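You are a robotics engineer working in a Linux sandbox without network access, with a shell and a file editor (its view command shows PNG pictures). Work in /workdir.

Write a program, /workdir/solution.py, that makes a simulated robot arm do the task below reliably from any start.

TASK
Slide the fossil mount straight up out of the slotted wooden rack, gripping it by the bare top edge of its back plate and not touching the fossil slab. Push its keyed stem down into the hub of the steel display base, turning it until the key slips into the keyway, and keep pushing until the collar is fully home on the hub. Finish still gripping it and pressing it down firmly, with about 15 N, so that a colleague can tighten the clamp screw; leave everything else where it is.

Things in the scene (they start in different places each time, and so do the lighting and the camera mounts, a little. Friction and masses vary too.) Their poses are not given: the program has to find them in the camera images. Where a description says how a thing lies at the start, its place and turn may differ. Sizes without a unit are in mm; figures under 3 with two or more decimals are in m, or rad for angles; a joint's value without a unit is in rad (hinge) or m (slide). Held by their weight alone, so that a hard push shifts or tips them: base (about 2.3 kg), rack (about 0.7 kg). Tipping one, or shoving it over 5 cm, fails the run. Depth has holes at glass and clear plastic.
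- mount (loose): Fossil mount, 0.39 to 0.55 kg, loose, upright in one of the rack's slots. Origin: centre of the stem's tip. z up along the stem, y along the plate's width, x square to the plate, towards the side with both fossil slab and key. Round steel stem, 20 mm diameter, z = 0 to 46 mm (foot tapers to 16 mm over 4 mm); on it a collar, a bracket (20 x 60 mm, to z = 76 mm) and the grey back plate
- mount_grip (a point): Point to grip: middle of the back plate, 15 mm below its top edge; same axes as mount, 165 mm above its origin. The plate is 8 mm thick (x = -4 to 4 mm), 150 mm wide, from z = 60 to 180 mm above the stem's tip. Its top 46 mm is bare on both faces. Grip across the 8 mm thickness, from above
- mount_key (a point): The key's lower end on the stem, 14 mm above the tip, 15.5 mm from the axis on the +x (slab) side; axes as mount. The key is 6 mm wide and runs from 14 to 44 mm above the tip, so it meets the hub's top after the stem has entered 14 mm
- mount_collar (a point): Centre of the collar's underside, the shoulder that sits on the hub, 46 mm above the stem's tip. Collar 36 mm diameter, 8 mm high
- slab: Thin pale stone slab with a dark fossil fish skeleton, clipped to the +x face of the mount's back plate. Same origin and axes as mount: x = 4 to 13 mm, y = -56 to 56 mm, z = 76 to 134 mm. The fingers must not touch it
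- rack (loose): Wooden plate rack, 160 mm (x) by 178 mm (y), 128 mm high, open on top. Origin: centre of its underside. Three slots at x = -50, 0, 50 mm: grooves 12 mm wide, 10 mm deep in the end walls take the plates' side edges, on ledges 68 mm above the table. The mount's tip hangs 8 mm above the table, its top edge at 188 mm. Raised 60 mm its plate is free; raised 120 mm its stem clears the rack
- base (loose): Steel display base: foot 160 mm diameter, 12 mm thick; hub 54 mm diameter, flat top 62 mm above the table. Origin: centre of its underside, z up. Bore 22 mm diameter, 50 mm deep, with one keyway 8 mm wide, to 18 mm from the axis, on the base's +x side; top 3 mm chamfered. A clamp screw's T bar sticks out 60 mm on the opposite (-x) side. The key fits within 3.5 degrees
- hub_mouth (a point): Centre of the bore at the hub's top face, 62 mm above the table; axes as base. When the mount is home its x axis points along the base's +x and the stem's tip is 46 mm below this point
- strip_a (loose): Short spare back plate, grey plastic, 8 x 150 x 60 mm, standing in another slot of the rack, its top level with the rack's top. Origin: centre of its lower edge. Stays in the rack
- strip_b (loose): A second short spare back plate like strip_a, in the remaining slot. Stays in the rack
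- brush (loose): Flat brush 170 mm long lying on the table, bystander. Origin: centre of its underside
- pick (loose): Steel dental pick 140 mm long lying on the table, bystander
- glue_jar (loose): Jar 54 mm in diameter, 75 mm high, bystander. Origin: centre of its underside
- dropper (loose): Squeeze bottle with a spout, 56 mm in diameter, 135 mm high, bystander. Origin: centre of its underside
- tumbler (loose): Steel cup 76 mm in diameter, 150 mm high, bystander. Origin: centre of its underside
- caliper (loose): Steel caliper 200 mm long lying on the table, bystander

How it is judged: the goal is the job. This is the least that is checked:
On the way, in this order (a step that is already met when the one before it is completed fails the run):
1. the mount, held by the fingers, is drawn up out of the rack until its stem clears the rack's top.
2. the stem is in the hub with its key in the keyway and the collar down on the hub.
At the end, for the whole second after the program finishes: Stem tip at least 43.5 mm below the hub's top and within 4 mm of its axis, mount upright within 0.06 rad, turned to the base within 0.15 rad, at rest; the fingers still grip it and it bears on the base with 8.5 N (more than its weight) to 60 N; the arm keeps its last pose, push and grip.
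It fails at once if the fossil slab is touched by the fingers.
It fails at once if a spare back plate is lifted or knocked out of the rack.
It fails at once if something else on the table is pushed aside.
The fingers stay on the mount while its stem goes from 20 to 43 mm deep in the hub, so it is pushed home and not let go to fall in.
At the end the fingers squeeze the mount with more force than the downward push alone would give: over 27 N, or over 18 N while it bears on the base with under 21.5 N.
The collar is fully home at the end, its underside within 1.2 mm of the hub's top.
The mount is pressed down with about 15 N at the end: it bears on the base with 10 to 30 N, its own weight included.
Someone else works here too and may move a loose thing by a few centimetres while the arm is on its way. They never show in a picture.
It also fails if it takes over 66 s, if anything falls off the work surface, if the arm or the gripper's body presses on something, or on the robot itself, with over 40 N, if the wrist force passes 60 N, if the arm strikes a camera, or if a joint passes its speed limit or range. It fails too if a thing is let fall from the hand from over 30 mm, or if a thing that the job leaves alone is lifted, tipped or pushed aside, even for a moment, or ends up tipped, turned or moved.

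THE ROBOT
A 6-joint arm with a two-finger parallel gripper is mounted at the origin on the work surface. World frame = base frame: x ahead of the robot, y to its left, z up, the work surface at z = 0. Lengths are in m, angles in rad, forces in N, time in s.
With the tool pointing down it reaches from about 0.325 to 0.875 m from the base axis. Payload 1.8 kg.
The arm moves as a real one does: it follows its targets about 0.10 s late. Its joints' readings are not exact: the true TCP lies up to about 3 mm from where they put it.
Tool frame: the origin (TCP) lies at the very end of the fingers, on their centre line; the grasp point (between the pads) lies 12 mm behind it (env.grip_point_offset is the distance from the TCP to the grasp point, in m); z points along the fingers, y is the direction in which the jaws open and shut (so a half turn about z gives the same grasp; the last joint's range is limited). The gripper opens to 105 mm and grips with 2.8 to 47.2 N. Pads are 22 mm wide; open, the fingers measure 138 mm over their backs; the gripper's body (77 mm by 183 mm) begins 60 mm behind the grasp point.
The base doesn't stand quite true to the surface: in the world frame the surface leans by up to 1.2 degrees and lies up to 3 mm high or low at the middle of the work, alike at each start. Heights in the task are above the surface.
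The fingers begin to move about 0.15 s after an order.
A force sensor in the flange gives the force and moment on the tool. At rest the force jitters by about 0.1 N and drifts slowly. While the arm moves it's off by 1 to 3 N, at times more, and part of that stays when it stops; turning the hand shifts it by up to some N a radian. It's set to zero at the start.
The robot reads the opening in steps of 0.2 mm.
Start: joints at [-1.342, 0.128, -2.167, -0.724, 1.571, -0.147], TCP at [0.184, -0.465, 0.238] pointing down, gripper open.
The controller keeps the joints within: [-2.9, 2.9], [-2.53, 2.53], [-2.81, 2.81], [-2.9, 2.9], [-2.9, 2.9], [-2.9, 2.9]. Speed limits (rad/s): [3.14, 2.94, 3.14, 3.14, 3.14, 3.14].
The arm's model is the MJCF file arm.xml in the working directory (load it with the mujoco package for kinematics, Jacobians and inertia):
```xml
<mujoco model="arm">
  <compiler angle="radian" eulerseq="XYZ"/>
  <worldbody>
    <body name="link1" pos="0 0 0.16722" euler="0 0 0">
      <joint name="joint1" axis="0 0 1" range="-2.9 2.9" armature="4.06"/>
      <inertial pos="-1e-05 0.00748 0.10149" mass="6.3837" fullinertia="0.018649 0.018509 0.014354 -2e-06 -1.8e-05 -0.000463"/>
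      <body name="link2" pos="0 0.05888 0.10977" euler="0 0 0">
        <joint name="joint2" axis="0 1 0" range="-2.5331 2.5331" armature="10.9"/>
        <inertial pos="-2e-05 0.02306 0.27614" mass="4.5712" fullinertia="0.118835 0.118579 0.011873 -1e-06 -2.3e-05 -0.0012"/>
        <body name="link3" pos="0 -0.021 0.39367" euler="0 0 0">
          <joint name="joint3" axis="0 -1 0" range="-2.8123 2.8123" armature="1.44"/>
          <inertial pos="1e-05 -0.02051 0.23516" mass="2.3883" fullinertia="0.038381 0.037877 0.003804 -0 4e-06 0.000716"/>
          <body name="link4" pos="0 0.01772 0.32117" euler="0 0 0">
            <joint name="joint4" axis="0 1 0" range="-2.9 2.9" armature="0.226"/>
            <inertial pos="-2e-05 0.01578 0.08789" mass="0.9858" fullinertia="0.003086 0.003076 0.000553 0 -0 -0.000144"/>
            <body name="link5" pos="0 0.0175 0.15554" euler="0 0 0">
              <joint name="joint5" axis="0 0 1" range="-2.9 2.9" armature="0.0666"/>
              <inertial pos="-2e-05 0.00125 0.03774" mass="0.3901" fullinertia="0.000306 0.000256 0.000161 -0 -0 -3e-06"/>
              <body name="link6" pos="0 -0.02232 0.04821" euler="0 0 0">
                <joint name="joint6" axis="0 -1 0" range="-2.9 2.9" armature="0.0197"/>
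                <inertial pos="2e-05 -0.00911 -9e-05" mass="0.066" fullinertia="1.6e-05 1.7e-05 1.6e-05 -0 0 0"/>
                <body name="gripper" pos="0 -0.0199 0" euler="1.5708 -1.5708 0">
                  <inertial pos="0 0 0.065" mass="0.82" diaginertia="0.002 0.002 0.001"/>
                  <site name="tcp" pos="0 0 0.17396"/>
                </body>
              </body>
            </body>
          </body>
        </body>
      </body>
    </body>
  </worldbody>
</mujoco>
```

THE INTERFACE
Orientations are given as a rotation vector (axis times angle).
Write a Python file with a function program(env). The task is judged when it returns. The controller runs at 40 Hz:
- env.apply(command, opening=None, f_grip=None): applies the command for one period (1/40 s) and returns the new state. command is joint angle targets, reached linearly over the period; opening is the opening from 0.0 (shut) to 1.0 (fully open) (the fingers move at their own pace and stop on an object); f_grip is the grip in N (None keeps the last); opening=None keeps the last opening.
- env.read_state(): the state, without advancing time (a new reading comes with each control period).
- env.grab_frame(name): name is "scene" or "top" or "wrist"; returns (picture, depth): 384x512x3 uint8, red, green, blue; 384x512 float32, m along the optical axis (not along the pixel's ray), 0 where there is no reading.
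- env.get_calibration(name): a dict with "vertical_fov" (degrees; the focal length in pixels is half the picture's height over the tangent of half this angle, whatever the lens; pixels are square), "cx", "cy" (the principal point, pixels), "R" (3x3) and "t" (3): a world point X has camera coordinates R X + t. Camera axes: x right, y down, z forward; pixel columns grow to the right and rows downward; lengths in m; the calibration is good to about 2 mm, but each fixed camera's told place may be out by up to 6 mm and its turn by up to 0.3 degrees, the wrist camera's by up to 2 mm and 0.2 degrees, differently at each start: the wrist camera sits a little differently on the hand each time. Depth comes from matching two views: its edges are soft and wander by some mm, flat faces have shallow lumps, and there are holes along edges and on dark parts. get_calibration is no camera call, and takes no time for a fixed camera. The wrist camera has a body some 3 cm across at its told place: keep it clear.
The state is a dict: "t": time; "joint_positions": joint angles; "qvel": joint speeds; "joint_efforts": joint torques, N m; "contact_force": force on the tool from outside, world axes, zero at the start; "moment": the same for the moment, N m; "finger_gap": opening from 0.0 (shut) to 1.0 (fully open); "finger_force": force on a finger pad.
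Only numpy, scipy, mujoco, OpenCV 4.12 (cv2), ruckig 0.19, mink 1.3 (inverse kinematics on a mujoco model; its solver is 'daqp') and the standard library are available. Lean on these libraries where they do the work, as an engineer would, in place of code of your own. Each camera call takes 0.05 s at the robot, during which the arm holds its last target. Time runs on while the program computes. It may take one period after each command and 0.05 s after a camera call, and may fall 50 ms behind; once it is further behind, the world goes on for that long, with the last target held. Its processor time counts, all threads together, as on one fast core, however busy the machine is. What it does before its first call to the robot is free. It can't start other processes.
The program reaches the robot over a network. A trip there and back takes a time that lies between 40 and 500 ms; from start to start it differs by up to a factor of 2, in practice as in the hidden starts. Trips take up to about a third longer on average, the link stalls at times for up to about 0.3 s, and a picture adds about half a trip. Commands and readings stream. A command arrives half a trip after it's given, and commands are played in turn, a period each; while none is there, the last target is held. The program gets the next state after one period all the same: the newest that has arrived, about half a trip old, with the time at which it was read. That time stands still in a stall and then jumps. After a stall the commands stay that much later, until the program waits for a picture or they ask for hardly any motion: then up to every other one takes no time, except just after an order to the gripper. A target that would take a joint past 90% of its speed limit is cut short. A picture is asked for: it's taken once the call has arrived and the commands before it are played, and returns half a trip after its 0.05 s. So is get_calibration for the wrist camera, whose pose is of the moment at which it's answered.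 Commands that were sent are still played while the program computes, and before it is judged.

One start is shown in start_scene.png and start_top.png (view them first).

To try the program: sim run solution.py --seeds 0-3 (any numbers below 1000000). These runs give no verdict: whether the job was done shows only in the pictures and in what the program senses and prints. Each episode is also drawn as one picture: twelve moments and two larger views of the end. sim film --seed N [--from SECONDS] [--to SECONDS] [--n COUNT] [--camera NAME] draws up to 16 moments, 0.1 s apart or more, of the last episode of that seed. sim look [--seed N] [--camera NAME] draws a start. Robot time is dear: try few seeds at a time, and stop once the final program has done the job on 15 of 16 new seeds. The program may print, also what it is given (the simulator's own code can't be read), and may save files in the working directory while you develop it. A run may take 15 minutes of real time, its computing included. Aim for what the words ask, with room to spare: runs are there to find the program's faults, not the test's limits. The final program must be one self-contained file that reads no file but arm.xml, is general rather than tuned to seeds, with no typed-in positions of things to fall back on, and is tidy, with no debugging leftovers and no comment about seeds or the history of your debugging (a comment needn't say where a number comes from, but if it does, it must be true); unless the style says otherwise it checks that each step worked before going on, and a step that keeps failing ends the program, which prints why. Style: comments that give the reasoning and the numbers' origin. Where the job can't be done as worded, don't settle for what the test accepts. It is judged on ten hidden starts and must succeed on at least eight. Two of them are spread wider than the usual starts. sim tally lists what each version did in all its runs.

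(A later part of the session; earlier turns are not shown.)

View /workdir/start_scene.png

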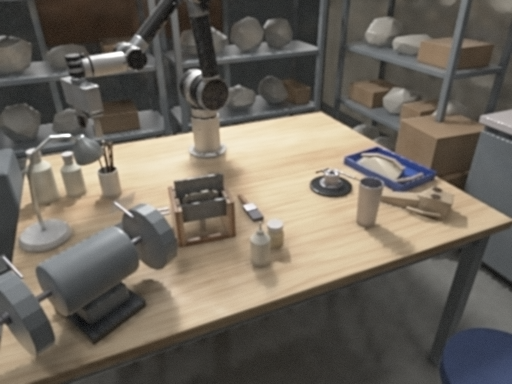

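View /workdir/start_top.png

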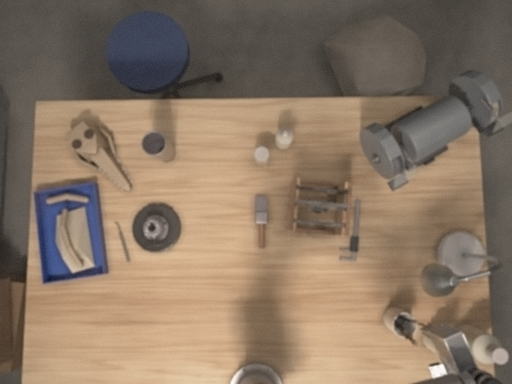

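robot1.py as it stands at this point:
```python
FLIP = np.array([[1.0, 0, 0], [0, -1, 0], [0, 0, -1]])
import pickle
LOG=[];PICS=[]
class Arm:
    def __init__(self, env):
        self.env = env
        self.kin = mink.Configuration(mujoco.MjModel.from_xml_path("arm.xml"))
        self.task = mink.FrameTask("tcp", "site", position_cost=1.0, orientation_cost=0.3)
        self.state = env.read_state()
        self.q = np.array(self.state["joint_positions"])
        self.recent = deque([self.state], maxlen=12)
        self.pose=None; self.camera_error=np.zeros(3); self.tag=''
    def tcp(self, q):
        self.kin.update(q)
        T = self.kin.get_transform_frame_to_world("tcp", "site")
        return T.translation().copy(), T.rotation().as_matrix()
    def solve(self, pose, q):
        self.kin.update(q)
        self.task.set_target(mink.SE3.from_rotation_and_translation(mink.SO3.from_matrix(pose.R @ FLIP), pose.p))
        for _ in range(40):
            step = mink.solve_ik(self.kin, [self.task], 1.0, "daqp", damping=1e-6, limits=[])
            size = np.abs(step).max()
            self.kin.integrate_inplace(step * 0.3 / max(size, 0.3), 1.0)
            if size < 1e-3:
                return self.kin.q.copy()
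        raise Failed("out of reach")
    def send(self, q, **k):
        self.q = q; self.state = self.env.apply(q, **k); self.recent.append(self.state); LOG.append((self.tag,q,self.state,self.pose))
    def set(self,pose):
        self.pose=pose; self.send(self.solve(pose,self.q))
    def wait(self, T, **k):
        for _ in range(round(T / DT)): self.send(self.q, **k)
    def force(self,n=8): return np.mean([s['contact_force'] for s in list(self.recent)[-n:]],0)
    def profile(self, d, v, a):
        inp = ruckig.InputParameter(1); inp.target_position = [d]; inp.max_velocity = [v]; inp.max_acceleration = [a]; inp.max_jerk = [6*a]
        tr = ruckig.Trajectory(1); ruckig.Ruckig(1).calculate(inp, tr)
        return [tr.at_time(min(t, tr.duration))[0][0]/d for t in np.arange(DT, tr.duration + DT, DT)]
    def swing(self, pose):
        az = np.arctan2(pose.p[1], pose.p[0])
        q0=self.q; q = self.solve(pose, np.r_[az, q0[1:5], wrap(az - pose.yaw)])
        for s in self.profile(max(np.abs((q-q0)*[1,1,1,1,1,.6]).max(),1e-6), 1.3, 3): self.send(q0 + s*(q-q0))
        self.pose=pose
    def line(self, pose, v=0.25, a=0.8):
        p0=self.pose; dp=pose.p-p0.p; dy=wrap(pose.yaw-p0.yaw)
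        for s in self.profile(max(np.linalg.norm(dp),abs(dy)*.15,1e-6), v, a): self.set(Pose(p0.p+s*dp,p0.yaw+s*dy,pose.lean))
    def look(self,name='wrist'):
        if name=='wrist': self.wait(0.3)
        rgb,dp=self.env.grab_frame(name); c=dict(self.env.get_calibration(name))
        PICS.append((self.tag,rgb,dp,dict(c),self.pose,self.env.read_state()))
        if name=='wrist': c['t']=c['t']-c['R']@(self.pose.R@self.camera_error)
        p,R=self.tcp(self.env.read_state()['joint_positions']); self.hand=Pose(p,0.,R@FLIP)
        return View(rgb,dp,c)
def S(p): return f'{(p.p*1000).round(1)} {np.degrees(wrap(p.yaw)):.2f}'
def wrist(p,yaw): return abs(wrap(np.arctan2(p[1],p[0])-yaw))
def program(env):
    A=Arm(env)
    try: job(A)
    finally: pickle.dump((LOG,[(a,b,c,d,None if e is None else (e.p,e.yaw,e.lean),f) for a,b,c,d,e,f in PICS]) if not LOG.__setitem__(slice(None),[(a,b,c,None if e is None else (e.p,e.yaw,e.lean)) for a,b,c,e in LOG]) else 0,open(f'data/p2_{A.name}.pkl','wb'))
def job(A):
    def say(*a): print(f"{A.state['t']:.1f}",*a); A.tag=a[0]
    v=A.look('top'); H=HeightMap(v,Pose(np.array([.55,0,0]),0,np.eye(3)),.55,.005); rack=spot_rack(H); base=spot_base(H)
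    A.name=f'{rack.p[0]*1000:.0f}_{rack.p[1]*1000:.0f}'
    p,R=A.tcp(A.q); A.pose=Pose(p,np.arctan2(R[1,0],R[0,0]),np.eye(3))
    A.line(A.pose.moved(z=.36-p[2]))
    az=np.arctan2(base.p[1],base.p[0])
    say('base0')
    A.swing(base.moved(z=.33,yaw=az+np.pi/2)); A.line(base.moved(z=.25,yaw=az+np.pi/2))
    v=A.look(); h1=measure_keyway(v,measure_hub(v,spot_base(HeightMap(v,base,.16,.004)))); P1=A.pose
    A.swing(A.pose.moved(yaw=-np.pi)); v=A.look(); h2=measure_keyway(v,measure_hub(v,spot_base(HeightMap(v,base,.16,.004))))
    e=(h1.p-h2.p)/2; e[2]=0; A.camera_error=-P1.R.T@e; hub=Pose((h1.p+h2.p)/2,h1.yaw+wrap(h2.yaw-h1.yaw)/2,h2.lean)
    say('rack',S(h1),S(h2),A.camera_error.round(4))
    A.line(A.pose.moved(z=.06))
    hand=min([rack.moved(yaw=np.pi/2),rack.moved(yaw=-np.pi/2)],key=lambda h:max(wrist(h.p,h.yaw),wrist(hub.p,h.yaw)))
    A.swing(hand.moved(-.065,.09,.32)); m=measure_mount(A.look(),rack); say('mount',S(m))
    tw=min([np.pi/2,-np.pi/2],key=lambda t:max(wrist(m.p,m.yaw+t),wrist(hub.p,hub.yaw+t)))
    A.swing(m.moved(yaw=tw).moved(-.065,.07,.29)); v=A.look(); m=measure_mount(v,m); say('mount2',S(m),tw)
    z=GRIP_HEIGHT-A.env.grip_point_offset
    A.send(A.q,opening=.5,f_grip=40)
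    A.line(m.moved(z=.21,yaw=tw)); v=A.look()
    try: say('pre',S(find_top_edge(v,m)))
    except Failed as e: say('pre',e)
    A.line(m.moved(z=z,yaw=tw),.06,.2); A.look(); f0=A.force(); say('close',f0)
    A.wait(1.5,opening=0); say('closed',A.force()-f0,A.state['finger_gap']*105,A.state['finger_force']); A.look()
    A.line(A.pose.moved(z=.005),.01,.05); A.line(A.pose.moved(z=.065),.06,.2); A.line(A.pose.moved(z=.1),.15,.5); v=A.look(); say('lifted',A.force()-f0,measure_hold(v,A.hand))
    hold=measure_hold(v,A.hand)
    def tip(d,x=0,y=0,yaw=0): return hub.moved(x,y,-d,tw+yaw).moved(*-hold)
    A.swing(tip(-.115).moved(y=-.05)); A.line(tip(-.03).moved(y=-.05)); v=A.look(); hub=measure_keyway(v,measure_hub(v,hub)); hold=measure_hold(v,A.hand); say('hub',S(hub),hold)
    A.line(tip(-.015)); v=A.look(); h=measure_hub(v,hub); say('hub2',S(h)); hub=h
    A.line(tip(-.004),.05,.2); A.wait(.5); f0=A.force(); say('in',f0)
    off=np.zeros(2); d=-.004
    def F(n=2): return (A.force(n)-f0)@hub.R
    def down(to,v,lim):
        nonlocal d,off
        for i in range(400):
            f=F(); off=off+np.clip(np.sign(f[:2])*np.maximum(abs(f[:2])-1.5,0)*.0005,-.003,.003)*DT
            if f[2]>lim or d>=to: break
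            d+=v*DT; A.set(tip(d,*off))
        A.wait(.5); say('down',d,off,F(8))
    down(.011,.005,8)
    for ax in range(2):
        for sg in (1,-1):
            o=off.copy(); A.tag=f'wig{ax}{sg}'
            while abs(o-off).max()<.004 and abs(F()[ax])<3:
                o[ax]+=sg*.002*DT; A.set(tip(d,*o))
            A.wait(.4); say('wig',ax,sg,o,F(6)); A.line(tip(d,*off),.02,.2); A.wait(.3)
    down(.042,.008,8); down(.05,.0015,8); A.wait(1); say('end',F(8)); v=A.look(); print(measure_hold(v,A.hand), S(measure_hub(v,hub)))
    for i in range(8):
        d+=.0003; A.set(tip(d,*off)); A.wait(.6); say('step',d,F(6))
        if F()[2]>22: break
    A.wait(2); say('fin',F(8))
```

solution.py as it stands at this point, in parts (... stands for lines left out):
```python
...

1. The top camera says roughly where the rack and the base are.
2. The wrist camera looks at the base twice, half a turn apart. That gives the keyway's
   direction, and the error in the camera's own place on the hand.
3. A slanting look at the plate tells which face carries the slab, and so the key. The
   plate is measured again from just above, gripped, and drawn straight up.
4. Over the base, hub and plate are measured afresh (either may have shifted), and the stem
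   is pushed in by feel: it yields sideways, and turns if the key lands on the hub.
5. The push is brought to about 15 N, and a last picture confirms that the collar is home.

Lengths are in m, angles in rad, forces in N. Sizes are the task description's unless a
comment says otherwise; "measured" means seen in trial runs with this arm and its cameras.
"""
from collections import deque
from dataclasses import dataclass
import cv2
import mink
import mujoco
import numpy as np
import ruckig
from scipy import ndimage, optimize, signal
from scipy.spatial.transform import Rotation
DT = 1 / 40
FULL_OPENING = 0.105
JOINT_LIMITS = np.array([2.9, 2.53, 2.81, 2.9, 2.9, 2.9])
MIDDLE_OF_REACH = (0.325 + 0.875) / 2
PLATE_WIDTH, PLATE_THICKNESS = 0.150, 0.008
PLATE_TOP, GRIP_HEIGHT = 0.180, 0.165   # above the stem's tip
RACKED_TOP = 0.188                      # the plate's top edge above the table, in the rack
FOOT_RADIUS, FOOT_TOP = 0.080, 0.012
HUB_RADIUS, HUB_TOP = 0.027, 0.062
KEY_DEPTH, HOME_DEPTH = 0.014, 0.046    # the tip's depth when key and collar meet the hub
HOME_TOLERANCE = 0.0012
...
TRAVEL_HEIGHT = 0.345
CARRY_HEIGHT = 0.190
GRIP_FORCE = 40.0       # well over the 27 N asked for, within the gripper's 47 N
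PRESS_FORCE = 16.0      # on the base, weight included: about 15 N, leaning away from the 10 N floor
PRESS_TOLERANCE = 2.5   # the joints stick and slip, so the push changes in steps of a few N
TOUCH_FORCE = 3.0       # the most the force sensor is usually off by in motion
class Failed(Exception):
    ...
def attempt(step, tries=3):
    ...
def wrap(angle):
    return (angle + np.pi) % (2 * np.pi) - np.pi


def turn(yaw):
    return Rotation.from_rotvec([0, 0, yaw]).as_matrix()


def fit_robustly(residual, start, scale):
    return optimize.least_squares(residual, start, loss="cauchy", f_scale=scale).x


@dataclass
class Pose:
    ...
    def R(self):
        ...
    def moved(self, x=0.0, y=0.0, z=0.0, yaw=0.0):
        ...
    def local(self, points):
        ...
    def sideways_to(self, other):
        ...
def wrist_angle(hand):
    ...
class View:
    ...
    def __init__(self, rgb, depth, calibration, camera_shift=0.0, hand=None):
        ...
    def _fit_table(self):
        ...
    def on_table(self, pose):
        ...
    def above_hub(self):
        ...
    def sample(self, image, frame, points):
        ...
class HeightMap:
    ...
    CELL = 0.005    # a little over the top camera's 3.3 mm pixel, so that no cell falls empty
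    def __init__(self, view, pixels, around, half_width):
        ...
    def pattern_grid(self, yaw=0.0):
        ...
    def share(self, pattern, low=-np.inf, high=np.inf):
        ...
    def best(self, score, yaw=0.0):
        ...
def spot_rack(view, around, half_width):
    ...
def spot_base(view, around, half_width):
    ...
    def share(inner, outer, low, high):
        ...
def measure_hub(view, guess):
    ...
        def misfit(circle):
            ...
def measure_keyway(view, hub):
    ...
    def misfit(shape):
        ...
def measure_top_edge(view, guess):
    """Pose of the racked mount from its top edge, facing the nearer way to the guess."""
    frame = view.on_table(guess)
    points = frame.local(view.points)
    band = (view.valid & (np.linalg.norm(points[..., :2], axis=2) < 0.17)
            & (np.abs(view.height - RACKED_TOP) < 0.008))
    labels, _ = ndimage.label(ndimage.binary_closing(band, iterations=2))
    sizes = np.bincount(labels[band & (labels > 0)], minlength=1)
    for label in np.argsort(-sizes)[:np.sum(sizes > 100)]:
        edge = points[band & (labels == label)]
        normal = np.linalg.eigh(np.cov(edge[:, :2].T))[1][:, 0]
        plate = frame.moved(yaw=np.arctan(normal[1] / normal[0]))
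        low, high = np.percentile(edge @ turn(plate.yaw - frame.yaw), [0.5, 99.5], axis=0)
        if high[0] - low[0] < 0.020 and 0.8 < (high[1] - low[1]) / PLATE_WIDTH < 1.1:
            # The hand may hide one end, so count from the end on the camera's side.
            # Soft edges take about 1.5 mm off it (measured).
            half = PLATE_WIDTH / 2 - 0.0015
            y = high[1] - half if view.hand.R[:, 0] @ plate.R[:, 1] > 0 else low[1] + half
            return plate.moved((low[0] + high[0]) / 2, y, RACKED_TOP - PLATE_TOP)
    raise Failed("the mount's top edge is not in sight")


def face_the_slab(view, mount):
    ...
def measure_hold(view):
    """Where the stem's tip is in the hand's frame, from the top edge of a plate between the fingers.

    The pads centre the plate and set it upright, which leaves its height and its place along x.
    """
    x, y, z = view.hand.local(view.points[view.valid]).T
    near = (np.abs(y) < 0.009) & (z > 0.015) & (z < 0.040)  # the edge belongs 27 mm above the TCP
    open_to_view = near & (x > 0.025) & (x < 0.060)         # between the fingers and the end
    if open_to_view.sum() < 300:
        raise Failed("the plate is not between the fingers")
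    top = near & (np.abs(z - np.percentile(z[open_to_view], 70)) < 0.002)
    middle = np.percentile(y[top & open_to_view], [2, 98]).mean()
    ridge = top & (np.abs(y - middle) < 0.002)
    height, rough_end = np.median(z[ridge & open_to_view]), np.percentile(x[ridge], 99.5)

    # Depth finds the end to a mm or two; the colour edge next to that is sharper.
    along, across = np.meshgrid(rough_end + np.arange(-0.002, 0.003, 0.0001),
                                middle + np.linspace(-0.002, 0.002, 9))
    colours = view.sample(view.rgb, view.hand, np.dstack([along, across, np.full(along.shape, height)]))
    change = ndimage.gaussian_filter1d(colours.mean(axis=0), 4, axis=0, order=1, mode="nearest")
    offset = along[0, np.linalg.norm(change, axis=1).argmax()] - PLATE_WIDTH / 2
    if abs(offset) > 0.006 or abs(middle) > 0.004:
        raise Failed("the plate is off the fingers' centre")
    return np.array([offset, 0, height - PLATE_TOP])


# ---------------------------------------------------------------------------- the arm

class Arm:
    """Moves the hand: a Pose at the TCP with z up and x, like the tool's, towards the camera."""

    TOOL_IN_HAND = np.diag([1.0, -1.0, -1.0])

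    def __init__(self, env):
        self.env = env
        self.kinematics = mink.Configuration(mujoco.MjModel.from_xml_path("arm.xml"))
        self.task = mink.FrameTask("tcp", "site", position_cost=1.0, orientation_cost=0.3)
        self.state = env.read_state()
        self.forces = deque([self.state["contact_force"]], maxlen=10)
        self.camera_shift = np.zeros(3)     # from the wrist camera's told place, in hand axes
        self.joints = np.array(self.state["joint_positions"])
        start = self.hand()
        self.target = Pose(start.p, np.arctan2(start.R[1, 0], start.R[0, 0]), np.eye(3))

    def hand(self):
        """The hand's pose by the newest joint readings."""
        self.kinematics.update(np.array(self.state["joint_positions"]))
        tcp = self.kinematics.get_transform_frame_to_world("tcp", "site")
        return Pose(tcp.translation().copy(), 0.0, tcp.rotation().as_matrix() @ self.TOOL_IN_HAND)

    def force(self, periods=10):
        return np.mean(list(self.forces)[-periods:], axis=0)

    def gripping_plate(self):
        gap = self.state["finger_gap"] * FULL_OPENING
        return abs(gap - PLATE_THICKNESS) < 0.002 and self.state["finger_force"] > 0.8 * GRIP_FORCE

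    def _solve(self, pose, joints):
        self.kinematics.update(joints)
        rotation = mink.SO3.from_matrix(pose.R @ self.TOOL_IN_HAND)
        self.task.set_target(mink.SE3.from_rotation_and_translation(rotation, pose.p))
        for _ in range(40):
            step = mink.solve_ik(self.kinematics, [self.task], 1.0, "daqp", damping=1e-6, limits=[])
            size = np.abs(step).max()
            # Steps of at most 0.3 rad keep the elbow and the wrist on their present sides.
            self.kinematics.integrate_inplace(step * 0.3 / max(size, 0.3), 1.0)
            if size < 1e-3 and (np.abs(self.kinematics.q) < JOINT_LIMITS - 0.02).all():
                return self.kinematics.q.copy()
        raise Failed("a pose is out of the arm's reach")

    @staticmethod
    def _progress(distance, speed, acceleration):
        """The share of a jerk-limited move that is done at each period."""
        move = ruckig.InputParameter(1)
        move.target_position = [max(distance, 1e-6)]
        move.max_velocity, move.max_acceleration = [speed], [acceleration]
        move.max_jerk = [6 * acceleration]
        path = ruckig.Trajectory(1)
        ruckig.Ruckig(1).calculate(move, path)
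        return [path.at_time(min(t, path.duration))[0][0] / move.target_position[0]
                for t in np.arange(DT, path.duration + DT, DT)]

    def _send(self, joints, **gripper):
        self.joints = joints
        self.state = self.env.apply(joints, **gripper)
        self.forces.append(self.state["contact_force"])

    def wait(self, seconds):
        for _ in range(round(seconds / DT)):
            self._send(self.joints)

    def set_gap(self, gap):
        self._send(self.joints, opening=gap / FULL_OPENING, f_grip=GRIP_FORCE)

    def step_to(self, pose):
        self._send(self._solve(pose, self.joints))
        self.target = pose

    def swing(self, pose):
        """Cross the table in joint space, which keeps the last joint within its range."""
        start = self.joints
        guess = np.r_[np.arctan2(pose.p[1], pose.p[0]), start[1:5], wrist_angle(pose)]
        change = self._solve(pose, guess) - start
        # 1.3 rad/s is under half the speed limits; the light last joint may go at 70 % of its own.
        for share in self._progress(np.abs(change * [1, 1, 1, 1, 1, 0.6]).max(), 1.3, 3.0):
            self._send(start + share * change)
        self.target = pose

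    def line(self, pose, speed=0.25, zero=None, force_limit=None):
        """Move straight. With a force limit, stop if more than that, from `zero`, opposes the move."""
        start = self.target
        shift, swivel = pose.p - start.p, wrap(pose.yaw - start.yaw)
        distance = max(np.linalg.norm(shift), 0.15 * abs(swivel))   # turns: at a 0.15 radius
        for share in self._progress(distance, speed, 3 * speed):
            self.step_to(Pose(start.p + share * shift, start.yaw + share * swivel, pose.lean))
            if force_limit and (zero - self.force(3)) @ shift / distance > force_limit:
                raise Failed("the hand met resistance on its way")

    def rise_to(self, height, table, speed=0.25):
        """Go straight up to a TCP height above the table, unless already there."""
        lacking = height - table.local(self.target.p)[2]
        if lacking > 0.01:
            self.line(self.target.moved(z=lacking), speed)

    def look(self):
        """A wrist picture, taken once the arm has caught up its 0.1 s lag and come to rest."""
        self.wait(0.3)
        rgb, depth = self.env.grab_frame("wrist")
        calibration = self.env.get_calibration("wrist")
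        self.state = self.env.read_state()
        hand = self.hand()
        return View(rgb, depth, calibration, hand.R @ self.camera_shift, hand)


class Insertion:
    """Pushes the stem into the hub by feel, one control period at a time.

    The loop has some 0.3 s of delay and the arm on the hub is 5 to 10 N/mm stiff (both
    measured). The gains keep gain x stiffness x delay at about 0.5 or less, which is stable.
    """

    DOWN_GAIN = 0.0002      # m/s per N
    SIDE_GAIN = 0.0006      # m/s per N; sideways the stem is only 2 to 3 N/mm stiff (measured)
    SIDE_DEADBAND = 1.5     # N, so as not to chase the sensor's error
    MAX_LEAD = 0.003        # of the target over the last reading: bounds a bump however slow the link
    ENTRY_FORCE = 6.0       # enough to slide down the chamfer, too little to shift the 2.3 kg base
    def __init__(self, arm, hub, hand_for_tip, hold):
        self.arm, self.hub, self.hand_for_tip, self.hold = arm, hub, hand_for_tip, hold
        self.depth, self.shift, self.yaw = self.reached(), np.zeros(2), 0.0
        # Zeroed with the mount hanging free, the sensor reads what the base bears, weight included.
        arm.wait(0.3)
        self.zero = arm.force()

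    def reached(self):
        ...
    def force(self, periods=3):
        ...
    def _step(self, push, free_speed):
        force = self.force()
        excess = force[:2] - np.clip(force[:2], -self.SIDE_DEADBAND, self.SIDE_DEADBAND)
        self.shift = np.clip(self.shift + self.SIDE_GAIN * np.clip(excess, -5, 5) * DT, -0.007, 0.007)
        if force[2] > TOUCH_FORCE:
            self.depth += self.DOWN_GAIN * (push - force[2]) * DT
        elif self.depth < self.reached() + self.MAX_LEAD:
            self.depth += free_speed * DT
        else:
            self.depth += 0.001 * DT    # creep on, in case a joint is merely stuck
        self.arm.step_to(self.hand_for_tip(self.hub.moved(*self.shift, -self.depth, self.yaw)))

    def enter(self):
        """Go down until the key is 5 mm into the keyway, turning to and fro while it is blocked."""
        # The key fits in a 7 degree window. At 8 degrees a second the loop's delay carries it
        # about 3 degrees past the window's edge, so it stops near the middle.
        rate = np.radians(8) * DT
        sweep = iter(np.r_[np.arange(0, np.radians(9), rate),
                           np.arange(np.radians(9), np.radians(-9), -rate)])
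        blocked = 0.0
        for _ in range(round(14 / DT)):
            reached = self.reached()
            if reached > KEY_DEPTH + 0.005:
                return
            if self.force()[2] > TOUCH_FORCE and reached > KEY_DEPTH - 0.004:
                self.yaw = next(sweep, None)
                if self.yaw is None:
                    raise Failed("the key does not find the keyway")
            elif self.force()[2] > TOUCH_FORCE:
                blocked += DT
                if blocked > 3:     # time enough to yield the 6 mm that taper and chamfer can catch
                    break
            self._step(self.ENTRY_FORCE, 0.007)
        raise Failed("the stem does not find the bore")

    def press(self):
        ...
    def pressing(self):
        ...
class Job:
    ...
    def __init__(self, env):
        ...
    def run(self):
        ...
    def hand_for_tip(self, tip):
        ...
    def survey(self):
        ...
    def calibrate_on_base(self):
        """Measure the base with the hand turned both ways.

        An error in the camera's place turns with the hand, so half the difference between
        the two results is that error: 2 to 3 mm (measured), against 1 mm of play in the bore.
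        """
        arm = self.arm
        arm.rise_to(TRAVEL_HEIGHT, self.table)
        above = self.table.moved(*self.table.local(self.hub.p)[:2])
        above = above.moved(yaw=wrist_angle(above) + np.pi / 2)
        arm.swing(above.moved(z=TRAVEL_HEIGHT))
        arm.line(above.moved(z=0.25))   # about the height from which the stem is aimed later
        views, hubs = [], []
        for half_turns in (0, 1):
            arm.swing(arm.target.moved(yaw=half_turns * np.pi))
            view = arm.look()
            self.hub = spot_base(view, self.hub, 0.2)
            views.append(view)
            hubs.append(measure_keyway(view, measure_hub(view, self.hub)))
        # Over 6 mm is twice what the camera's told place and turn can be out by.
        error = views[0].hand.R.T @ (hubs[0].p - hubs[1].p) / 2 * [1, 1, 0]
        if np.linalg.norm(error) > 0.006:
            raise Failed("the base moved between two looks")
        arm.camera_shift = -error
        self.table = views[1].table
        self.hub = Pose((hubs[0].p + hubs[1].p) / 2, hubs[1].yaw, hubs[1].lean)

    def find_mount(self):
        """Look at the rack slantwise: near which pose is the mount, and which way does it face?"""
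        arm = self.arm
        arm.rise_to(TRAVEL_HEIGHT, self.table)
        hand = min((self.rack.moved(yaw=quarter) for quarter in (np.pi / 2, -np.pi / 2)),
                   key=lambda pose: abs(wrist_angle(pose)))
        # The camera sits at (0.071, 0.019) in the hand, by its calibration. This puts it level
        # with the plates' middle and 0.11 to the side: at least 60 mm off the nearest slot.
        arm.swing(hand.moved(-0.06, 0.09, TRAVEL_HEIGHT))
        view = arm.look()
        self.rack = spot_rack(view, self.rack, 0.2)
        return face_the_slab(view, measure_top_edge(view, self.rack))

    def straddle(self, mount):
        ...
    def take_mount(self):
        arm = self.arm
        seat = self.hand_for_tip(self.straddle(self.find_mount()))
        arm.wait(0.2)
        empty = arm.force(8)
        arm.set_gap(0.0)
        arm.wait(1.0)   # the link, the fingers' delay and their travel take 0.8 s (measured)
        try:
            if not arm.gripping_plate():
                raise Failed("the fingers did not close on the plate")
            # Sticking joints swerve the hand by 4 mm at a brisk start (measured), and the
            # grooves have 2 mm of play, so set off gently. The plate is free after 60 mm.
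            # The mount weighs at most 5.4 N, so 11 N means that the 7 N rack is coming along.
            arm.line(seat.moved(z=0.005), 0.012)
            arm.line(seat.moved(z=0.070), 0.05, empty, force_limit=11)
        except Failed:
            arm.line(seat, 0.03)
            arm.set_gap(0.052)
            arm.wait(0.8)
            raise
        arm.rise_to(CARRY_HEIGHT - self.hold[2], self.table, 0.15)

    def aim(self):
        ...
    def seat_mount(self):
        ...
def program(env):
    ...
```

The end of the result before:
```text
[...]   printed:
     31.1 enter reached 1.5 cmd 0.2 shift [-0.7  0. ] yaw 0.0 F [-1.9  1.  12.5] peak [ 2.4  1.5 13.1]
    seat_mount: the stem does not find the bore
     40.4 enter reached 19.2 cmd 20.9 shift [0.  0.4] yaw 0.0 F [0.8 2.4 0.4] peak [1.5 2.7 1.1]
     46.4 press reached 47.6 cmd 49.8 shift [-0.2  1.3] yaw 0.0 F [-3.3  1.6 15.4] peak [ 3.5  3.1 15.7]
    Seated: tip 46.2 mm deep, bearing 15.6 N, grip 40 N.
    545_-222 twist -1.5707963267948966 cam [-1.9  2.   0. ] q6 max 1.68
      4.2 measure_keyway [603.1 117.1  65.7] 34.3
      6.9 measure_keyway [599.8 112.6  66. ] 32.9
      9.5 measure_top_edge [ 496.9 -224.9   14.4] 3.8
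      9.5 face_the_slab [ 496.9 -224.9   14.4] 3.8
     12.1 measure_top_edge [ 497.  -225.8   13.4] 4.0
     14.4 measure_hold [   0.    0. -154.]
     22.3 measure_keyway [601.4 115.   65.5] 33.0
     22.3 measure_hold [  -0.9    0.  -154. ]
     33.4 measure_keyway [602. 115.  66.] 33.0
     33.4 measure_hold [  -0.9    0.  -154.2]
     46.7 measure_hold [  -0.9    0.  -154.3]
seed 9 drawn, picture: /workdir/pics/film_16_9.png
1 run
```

```bash
cd /workdir; inj(){ cat solution.py hooks.py > $1; cat >> $1 <<E
_aim=Job.aim; _n=[0]
def aim(self):
    _aim(self)
    if _n[0]==0:
        self.hub=self.hub.moved($2,$3,yaw=np.radians($4)); self.arm.line(self.hand_for_tip(self.hub.moved(z=0.005)),0.03); self.arm.wait(.4)
    _n[0]+=1
Job.aim=aim
E
}
inj inj_a.py 0 0 11;  sim run inj_a.py --seeds 10-11; python plot.py $(ls -t data/p3* | head -1) 26 45
```

View /workdir/m.png

```text
seed 10: ran (65.28 s, 0.44 s of it while the program computed)
  peaks (forces smoothed over 0.04 s; joint_speed as a share of its limit): {'wrist_N': 11.67, 'joint_speed': 0.69}
  printed:
     33.1 enter reached 19.2 cmd 21.8 shift [ 0. -0.] yaw 0.0 F [-0.9 -1.1  2.8] peak [1.1 1.7 3.6]
     47.1 press reached 35.6 cmd 36.9 shift [ 0.  -0.2] yaw 0.0 F [-0.   0.8 13.3] peak [ 1.7  2.6 14.3]
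    seat_mount: the push does not settle
     57.2 enter reached 19.3 cmd 20.8 shift [0. 0.] yaw 0.0 F [-0.2 -0.1  0.2] peak [1.  0.7 0.7]
     63.0 press reached 46.2 cmd 48.5 shift [-0.   0.4] yaw 0.0 F [-1.5  3.6 16. ] peak [ 1.9  3.9 16.4]
    Seated: tip 46.4 mm deep, bearing 16.0 N, grip 40 N.
    569_180 twist -1.5707963267948966 cam [-0.1 -0.2  0. ] q6 max 1.98
      3.9 measure_keyway [ 593.8 -310.3   65.1] 27.6
      6.6 measure_keyway [ 594.2 -310.7   65.5] 26.5
     10.2 measure_top_edge [619.8 168.3   6.4] -14.1
     10.2 face_the_slab [619.8 168.3   6.4] -14.1
     14.1 measure_top_edge [618.3 171.    6.4] -14.0
     16.2 measure_hold [  -0.4    0.  -152.4]
     24.2 measure_keyway [ 594.  -310.3   65.1] 27.5
     24.2 measure_hold [-1.000e-01  0.000e+00 -1.525e+02]
     50.3 measure_keyway [ 590.2 -307.8   65.3] 30.4
     50.3 measure_hold [-1.000e-01  0.000e+00 -1.528e+02]
     63.3 measure_hold [-1.00e-01  0.00e+00 -1.53e+02]
seed 11: ran (42.83 s, 0.37 s of it while the program computed)
  peaks (forces smoothed over 0.04 s; joint_speed as a share of its limit): {'wrist_N': 15.02, 'joint_speed': 0.69}
  printed:
     35.0 enter reached 19.7 cmd 21.3 shift [-0.7 -0.6] yaw -3.0 F [ 1.2 -0.9 -0. ] peak [ 3.3  3.2 18.5]
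     40.4 press reached 46.3 cmd 47.9 shift [-0.8 -1.6] yaw -3.0 F [-3.4 -1.9 16.2] peak [ 4.1  3.4 16.6]
    Seated: tip 46.2 mm deep, bearing 16.2 N, grip 40 N.
    591_142 twist 1.5707963267948966 cam [0.3 2.3 0. ] q6 max 1.73
      3.9 measure_keyway [439.1 -27.9  61.5] -30.6
      6.8 measure_keyway [434.5 -26.9  62.3] -29.7
     10.0 measure_top_edge [590.1 141.4   8.6] -40.8
     10.0 face_the_slab [590.1 141.4   8.6] -40.8
     12.6 measure_top_edge [588.4 142.5   7.1] -40.6
     14.8 measure_hold [   0.5    0.  -152.3]
     22.7 measure_keyway [437.9 -28.3  62.1] -30.4
     22.7 measure_hold [   0.6    0.  -152.4]
     40.6 measure_hold [   0.7    0.  -152.5]
seed 10 drawn, picture: /workdir/pics/film_18_10.png
seed 11 drawn, picture: /workdir/pics/film_18_11.png
2 run
```

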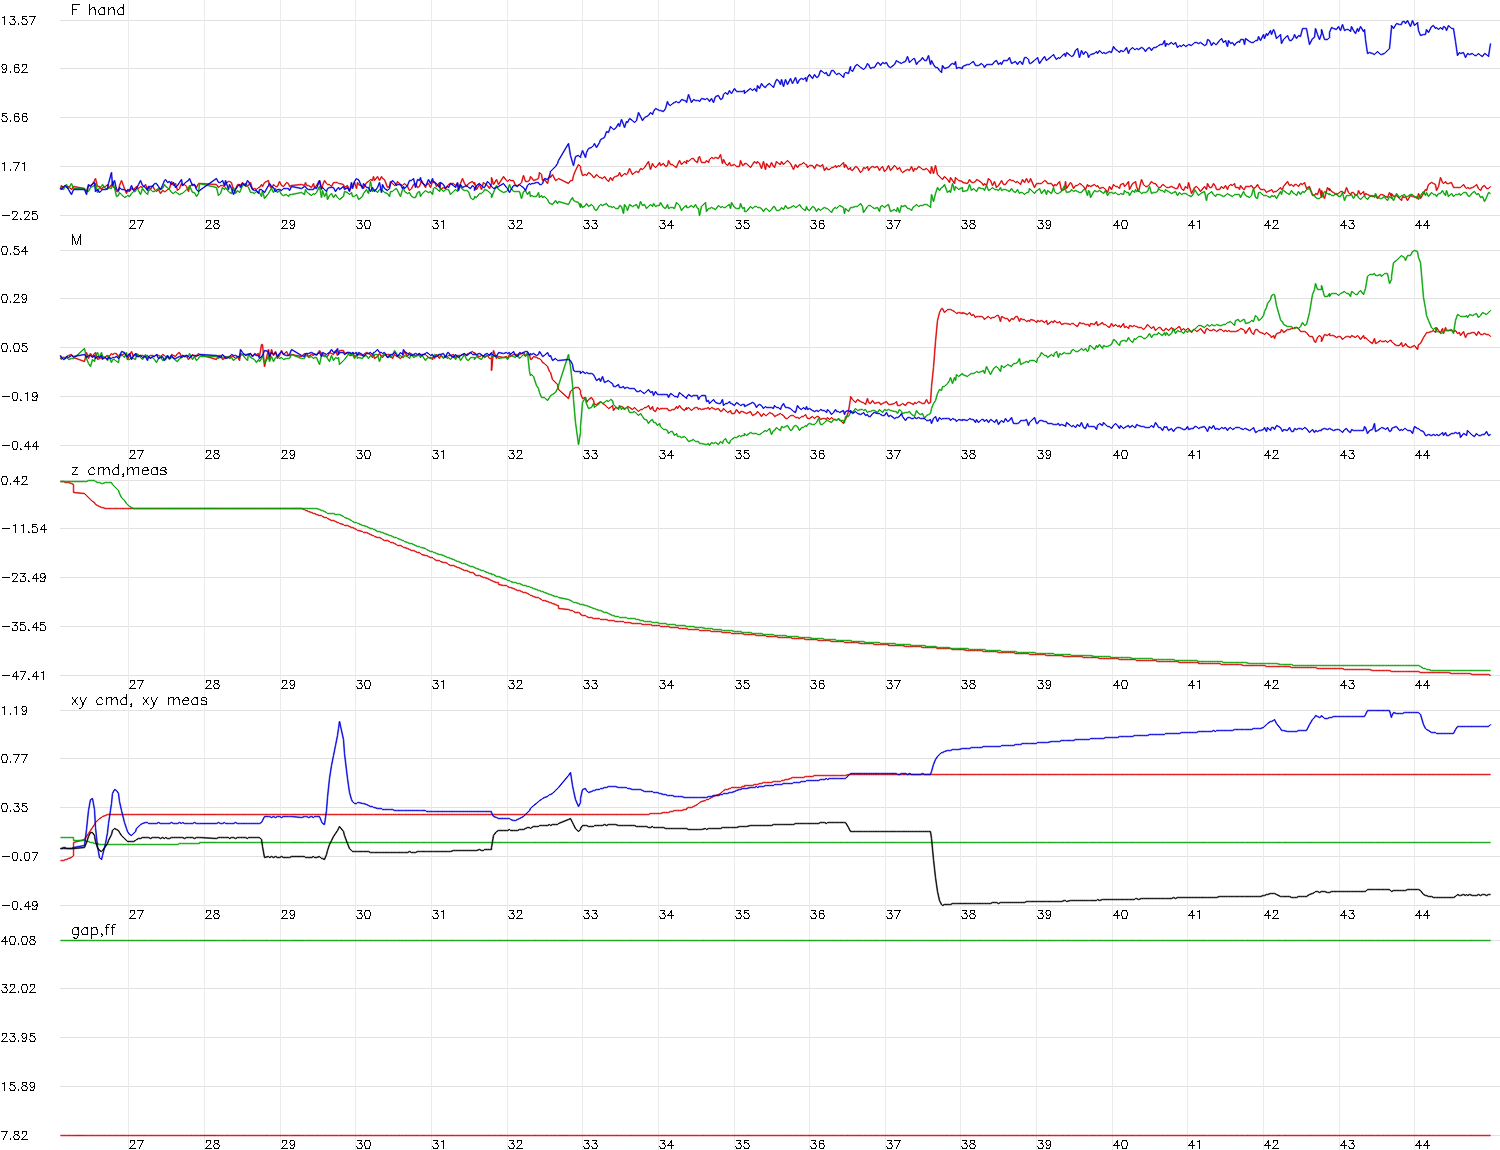

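```bash
cd /workdir; python - <<'E'
s=open('solution.py').read()
def rep(a,b):
    global s
    assert s.count(a)==1,a
    s=s.replace(a,b)
rep('''        self.forces = deque([self.state["contact_force"]], maxlen=10)
''','''        self.recent = deque([self.state], maxlen=10)
''')
rep('''        return np.mean(list(self.forces)[-periods:], axis=0)
''','''        return np.mean([state["contact_force"] for state in self.recent][-periods:], axis=0)

    def moment(self, periods=10):
        return np.mean([state["moment"] for state in self.recent][-periods:], axis=0)
''')
rep('''        self.forces.append(self.state["contact_force"])''','''        self.recent.append(self.state)''')
rep('''    MAX_LEAD =''','''    TURN_GAIN = 0.25        # rad/s per N m; a key bound by 4 degrees gives 0.4 N m (measured)
    TURN_DEADBAND = 0.04    # N m, twice the sensor's jitter (measured)
    MAX_LEAD =''')
rep('''        self.zero = arm.force()
''','''        self.zero, self.zero_moment = arm.force(), arm.moment()
''')
rep('''        excess = force[:2] - np.clip(force[:2], -self.SIDE_DEADBAND, self.SIDE_DEADBAND)
        self.shift = np.clip(self.shift + self.SIDE_GAIN * np.clip(excess, -5, 5) * DT, -0.007, 0.007)
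''','''        torque = (self.arm.moment(3) - self.zero_moment) @ self.hub.R[:, 2]
        # Give way to the bore's wall and the keyway's flanks, or the stem binds and drags the base.
        self.shift += self.SIDE_GAIN * np.clip(beyond(force[:2], self.SIDE_DEADBAND), -5, 5) * DT
        self.yaw += self.TURN_GAIN * beyond(torque, self.TURN_DEADBAND) * DT
''')
rep('''def fit_robustly(''','''def beyond(value, deadband):
    return value - np.clip(value, -deadband, deadband)


def fit_robustly(''')
rep('''        # about 3 degrees past the window's edge, so it stops near the middle.
        rate = np.radians(8) * DT
        sweep = iter(np.r_[np.arange(0, np.radians(9), rate),
                           np.arange(np.radians(9), np.radians(-9), -rate)])
''','''        # about 3 degrees past the window's edge, so it stops near the middle. One second one
        # way and two back cover far more than the camera's 1 degree of scatter (measured).
        rate, periods = np.radians(8) * DT, round(1 / DT)
        sweep = deque([rate] * periods + [-rate] * 2 * periods)
''')
rep('''                self.yaw = next(sweep, None)
                if self.yaw is None:
                    raise Failed("the key does not find the keyway")
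''','''                if not sweep:
                    raise Failed("the key does not find the keyway")
                self.yaw += sweep.popleft()
''')
rep("it yields sideways, and turns if the key lands on the hub.","it yields sideways and in turn, and hunts if the key lands on the hub.")
open('solution.py','w').write(s)
E
inj(){ cat solution.py hooks.py > $1; cat >> $1 <<E
_aim=Job.aim; _n=[0]
def aim(self):
    _aim(self)
    if _n[0]==0:
        self.hub=self.hub.moved($2,$3,yaw=np.radians($4)); self.arm.line(self.hand_for_tip(self.hub.moved(z=0.005)),0.1); self.arm.wait(.5)
    _n[0]+=1
Job.aim=aim
E
}
inj inj_a.py 0 0 11;  sim run inj_a.py --seeds 10-11; python plot.py data/p3_569_180.pkl 26 45
```

```text
seed 10: ran (40.73 s, 0.23 s of it while the program computed)
  peaks (forces smoothed over 0.04 s; joint_speed as a share of its limit): {'wrist_N': 14.72, 'joint_speed': 0.69}
  printed:
     32.4 enter reached 19.2 cmd 21.5 shift [0. 0.] yaw 0.1 F [-0.5 -0.5  2.1] peak [0.9 0.9 3.6]
     38.4 press reached 45.7 cmd 47.6 shift [-0.   0.4] yaw -3.0 F [-2.2  6.7 18.2] peak [ 2.6  7.  18.6]
    Seated: tip 46.3 mm deep, bearing 18.2 N, grip 40 N.
    570_185 twist -1.5707963267948966 cam [-0.1 -0.2  0. ] q6 max 1.98
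      3.8 measure_keyway [ 593.9 -310.3   65.1] 28.1
      6.4 measure_keyway [ 594.2 -310.7   65.5] 26.7
     10.0 measure_top_edge [619.8 167.9   6.4] -14.1
     10.0 face_the_slab [619.8 167.9   6.4] -14.1
     13.8 measure_top_edge [618.3 170.6   6.4] -14.1
     16.0 measure_hold [  -2.2    0.  -152.3]
     24.1 measure_keyway [ 594.1 -310.4   65.1] 27.3
     24.1 measure_hold [  -0.5    0.  -152.5]
     38.7 measure_hold [  -0.5    0.  -152.8]
seed 11: ran (42.04 s, 0.11 s of it while the program computed)
  peaks (forces smoothed over 0.04 s; joint_speed as a share of its limit): {'wrist_N': 12.37, 'joint_speed': 0.69}
  printed:
     33.9 enter reached 19.0 cmd 20.6 shift [-0.1 -0.4] yaw -5.4 F [-0.1 -1.7  0.8] peak [ 3.9  2.9 16.3]
     39.6 press reached 46.5 cmd 48.4 shift [-0.6 -0.9] yaw -5.4 F [-3.2 -3.2 15.6] peak [ 3.8  3.5 15.9]
    Seated: tip 46.4 mm deep, bearing 15.7 N, grip 40 N.
    588_139 twist 1.5707963267948966 cam [0.3 2.3 0. ] q6 max 1.73
      3.9 measure_keyway [439.1 -27.9  61.5] -30.6
      6.7 measure_keyway [434.5 -26.9  62.3] -29.4
      9.8 measure_top_edge [590.3 141.8   8.5] -41.0
      9.8 face_the_slab [590.3 141.8   8.5] -41.0
     12.4 measure_top_edge [588.5 142.4   7.4] -40.7
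     14.6 measure_hold [   0.5    0.  -152.6]
     22.3 measure_keyway [437.9 -28.2  62.1] -30.6
     22.3 measure_hold [   0.6    0.  -152.7]
     40.0 measure_hold [  -0.3    0.  -153. ]
seed 10 drawn, picture: /workdir/pics/film_20_10.png
seed 11 drawn, picture: /workdir/pics/film_20_11.png
2 run
```

```bash
cd /workdir; python - <<'E'
s=open('solution.py').read()
def rep(a,b):
    global s
    assert s.count(a)==1,a
    s=s.replace(a,b)
rep('''        arm.set_gap(0.0)
        arm.wait(1.0)   # the link, the fingers' delay and their travel take 0.8 s (measured)
        try:
            if not arm.gripping_plate():
                raise Failed("the fingers did not close on the plate")
''','''        try:
            arm.grip_plate()
''')
rep('''    def step_to(self, pose):''','''    def grip_plate(self):
        self.set_gap(0.0)
        for _ in range(10):     # 2 s: closing takes about 0.6 s (measured), and the link may stall
            self.wait(0.2)
            if self.gripping_plate():
                return
        raise Failed("the fingers did not close on the plate")

    def step_to(self, pose):''')
rep("that error: 2 to 3 mm (measured)","that error: up to 3 mm (measured)")
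rep("# Over 6 mm is twice what the camera's told place and turn can be out by.\n        error = views[0].hand.R.T @ (hubs[0].p - hubs[1].p) / 2 * [1, 1, 0]\n        if np.linalg.norm(error) > 0.006:",
    "error = views[0].hand.R.T @ (hubs[0].p - hubs[1].p) / 2 * [1, 1, 0]\n        if np.linalg.norm(error) > 0.006:   # more than the camera can be out by")
rep("a key bound by 4 degrees gives 0.4 N m (measured)","a binding key gives up to 0.4 N m (measured)")
rep("Look at the rack slantwise: near which pose is the mount, and which way does it face?","Look at the rack slantwise, for the mount's place and the way its slab faces.")
rep('''and the stem
   is pushed in by feel: it yields sideways and in turn, and hunts if the key lands on the hub.''','''and the stem
   is pushed in by feel: it gives way to the bore, and turns to and fro if the key is blocked.''')
rep("Soft edges take about 1.5 mm off it","Soft edges take 1 to 2 mm off it")
rep("    return value - np.clip(value, -deadband, deadband)",'    """The part of a value that lies outside a deadband."""\n    return value - np.clip(value, -deadband, deadband)')
open('solution.py','w').write(s)
E
python - <<'E'
from solution import *
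class Env:
    def read_state(s): return dict(joint_positions=np.array([-1.342,0.128,-2.167,-0.724,1.571,-0.147]))
a=Arm(Env()); rng=np.random.default_rng(0); bad=0; dip=0; q=a.joints
for i in range(600):
    r,az,z=rng.uniform(.33,.83),rng.uniform(-.8,.8),.345
    P=Pose(np.array([r*np.cos(az),r*np.sin(az),z]),az+rng.uniform(-2.7,2.7),np.eye(3))
    try: n=a._solve(P,np.r_[az,q[1:5],wrist_angle(P)])
    except Failed: bad+=1; print(r,az); continue
    assert n[2]<0 and abs(n[4]-1.571)<.01
    a.state=dict(joint_positions=(q+n)/2)
    if i: dip=max(dip,z-a.hand().p[2])
    q=n
print(bad,dip)
E
sim run solution.py --seeds 100-105
```

```text
0 0
seed 100: ran (41.89 s, 0.73 s of it while the program computed)
  peaks (forces smoothed over 0.04 s; joint_speed as a share of its limit): {'wrist_N': 23.86, 'joint_speed': 0.69}
  printed:
    Seated: tip 45.9 mm deep, bearing 14.3 N, grip 40 N.
seed 101: ran (38.38 s, 0.66 s of it while the program computed)
  peaks (forces smoothed over 0.04 s; joint_speed as a share of its limit): {'wrist_N': 11.66, 'joint_speed': 0.69}
  printed:
    Seated: tip 46.2 mm deep, bearing 15.9 N, grip 40 N.
seed 102: ran (46.84 s, 0.72 s of it while the program computed)
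  peaks (forces smoothed over 0.04 s; joint_speed as a share of its limit): {'wrist_N': 11.5, 'joint_speed': 0.69}; upsets: ['base was moved 26 mm at 4.3 s']
  printed:
    calibrate_on_base: the base moved between two looks
    Seated: tip 46.2 mm deep, bearing 15.8 N, grip 40 N.
seed 103: ran (37.81 s, 0.61 s of it while the program computed)
  peaks (forces smoothed over 0.04 s; joint_speed as a share of its limit): {'wrist_N': 10.67, 'joint_speed': 0.69}; upsets: ['base was moved 18 mm at 3.9 s']
  printed:
    Seated: tip 46.1 mm deep, bearing 14.8 N, grip 40 N.
seed 104: ran (37.6 s, 0.27 s of it while the program computed)
  peaks (forces smoothed over 0.04 s; joint_speed as a share of its limit): {'wrist_N': 11.38, 'joint_speed': 0.69}
  printed:
    Seated: tip 46.0 mm deep, bearing 14.9 N, grip 40 N.
seed 105: ran (39.05 s, 0.38 s of it while the program computed)
  peaks (forces smoothed over 0.04 s; joint_speed as a share of its limit): {'wrist_N': 12.27, 'joint_speed': 0.69}
  printed:
    Seated: tip 46.3 mm deep, bearing 16.2 N, grip 40 N.
seed 100 drawn, picture: /workdir/pics/film_26_100.png
seed 101 drawn, picture: /workdir/pics/film_26_101.png
seed 102 drawn, picture: /workdir/pics/film_26_102.png
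seed 103 drawn, picture: /workdir/pics/film_26_103.png
seed 104 drawn, picture: /workdir/pics/film_26_104.png
seed 105 drawn, picture: /workdir/pics/film_26_105.png
6 run
```

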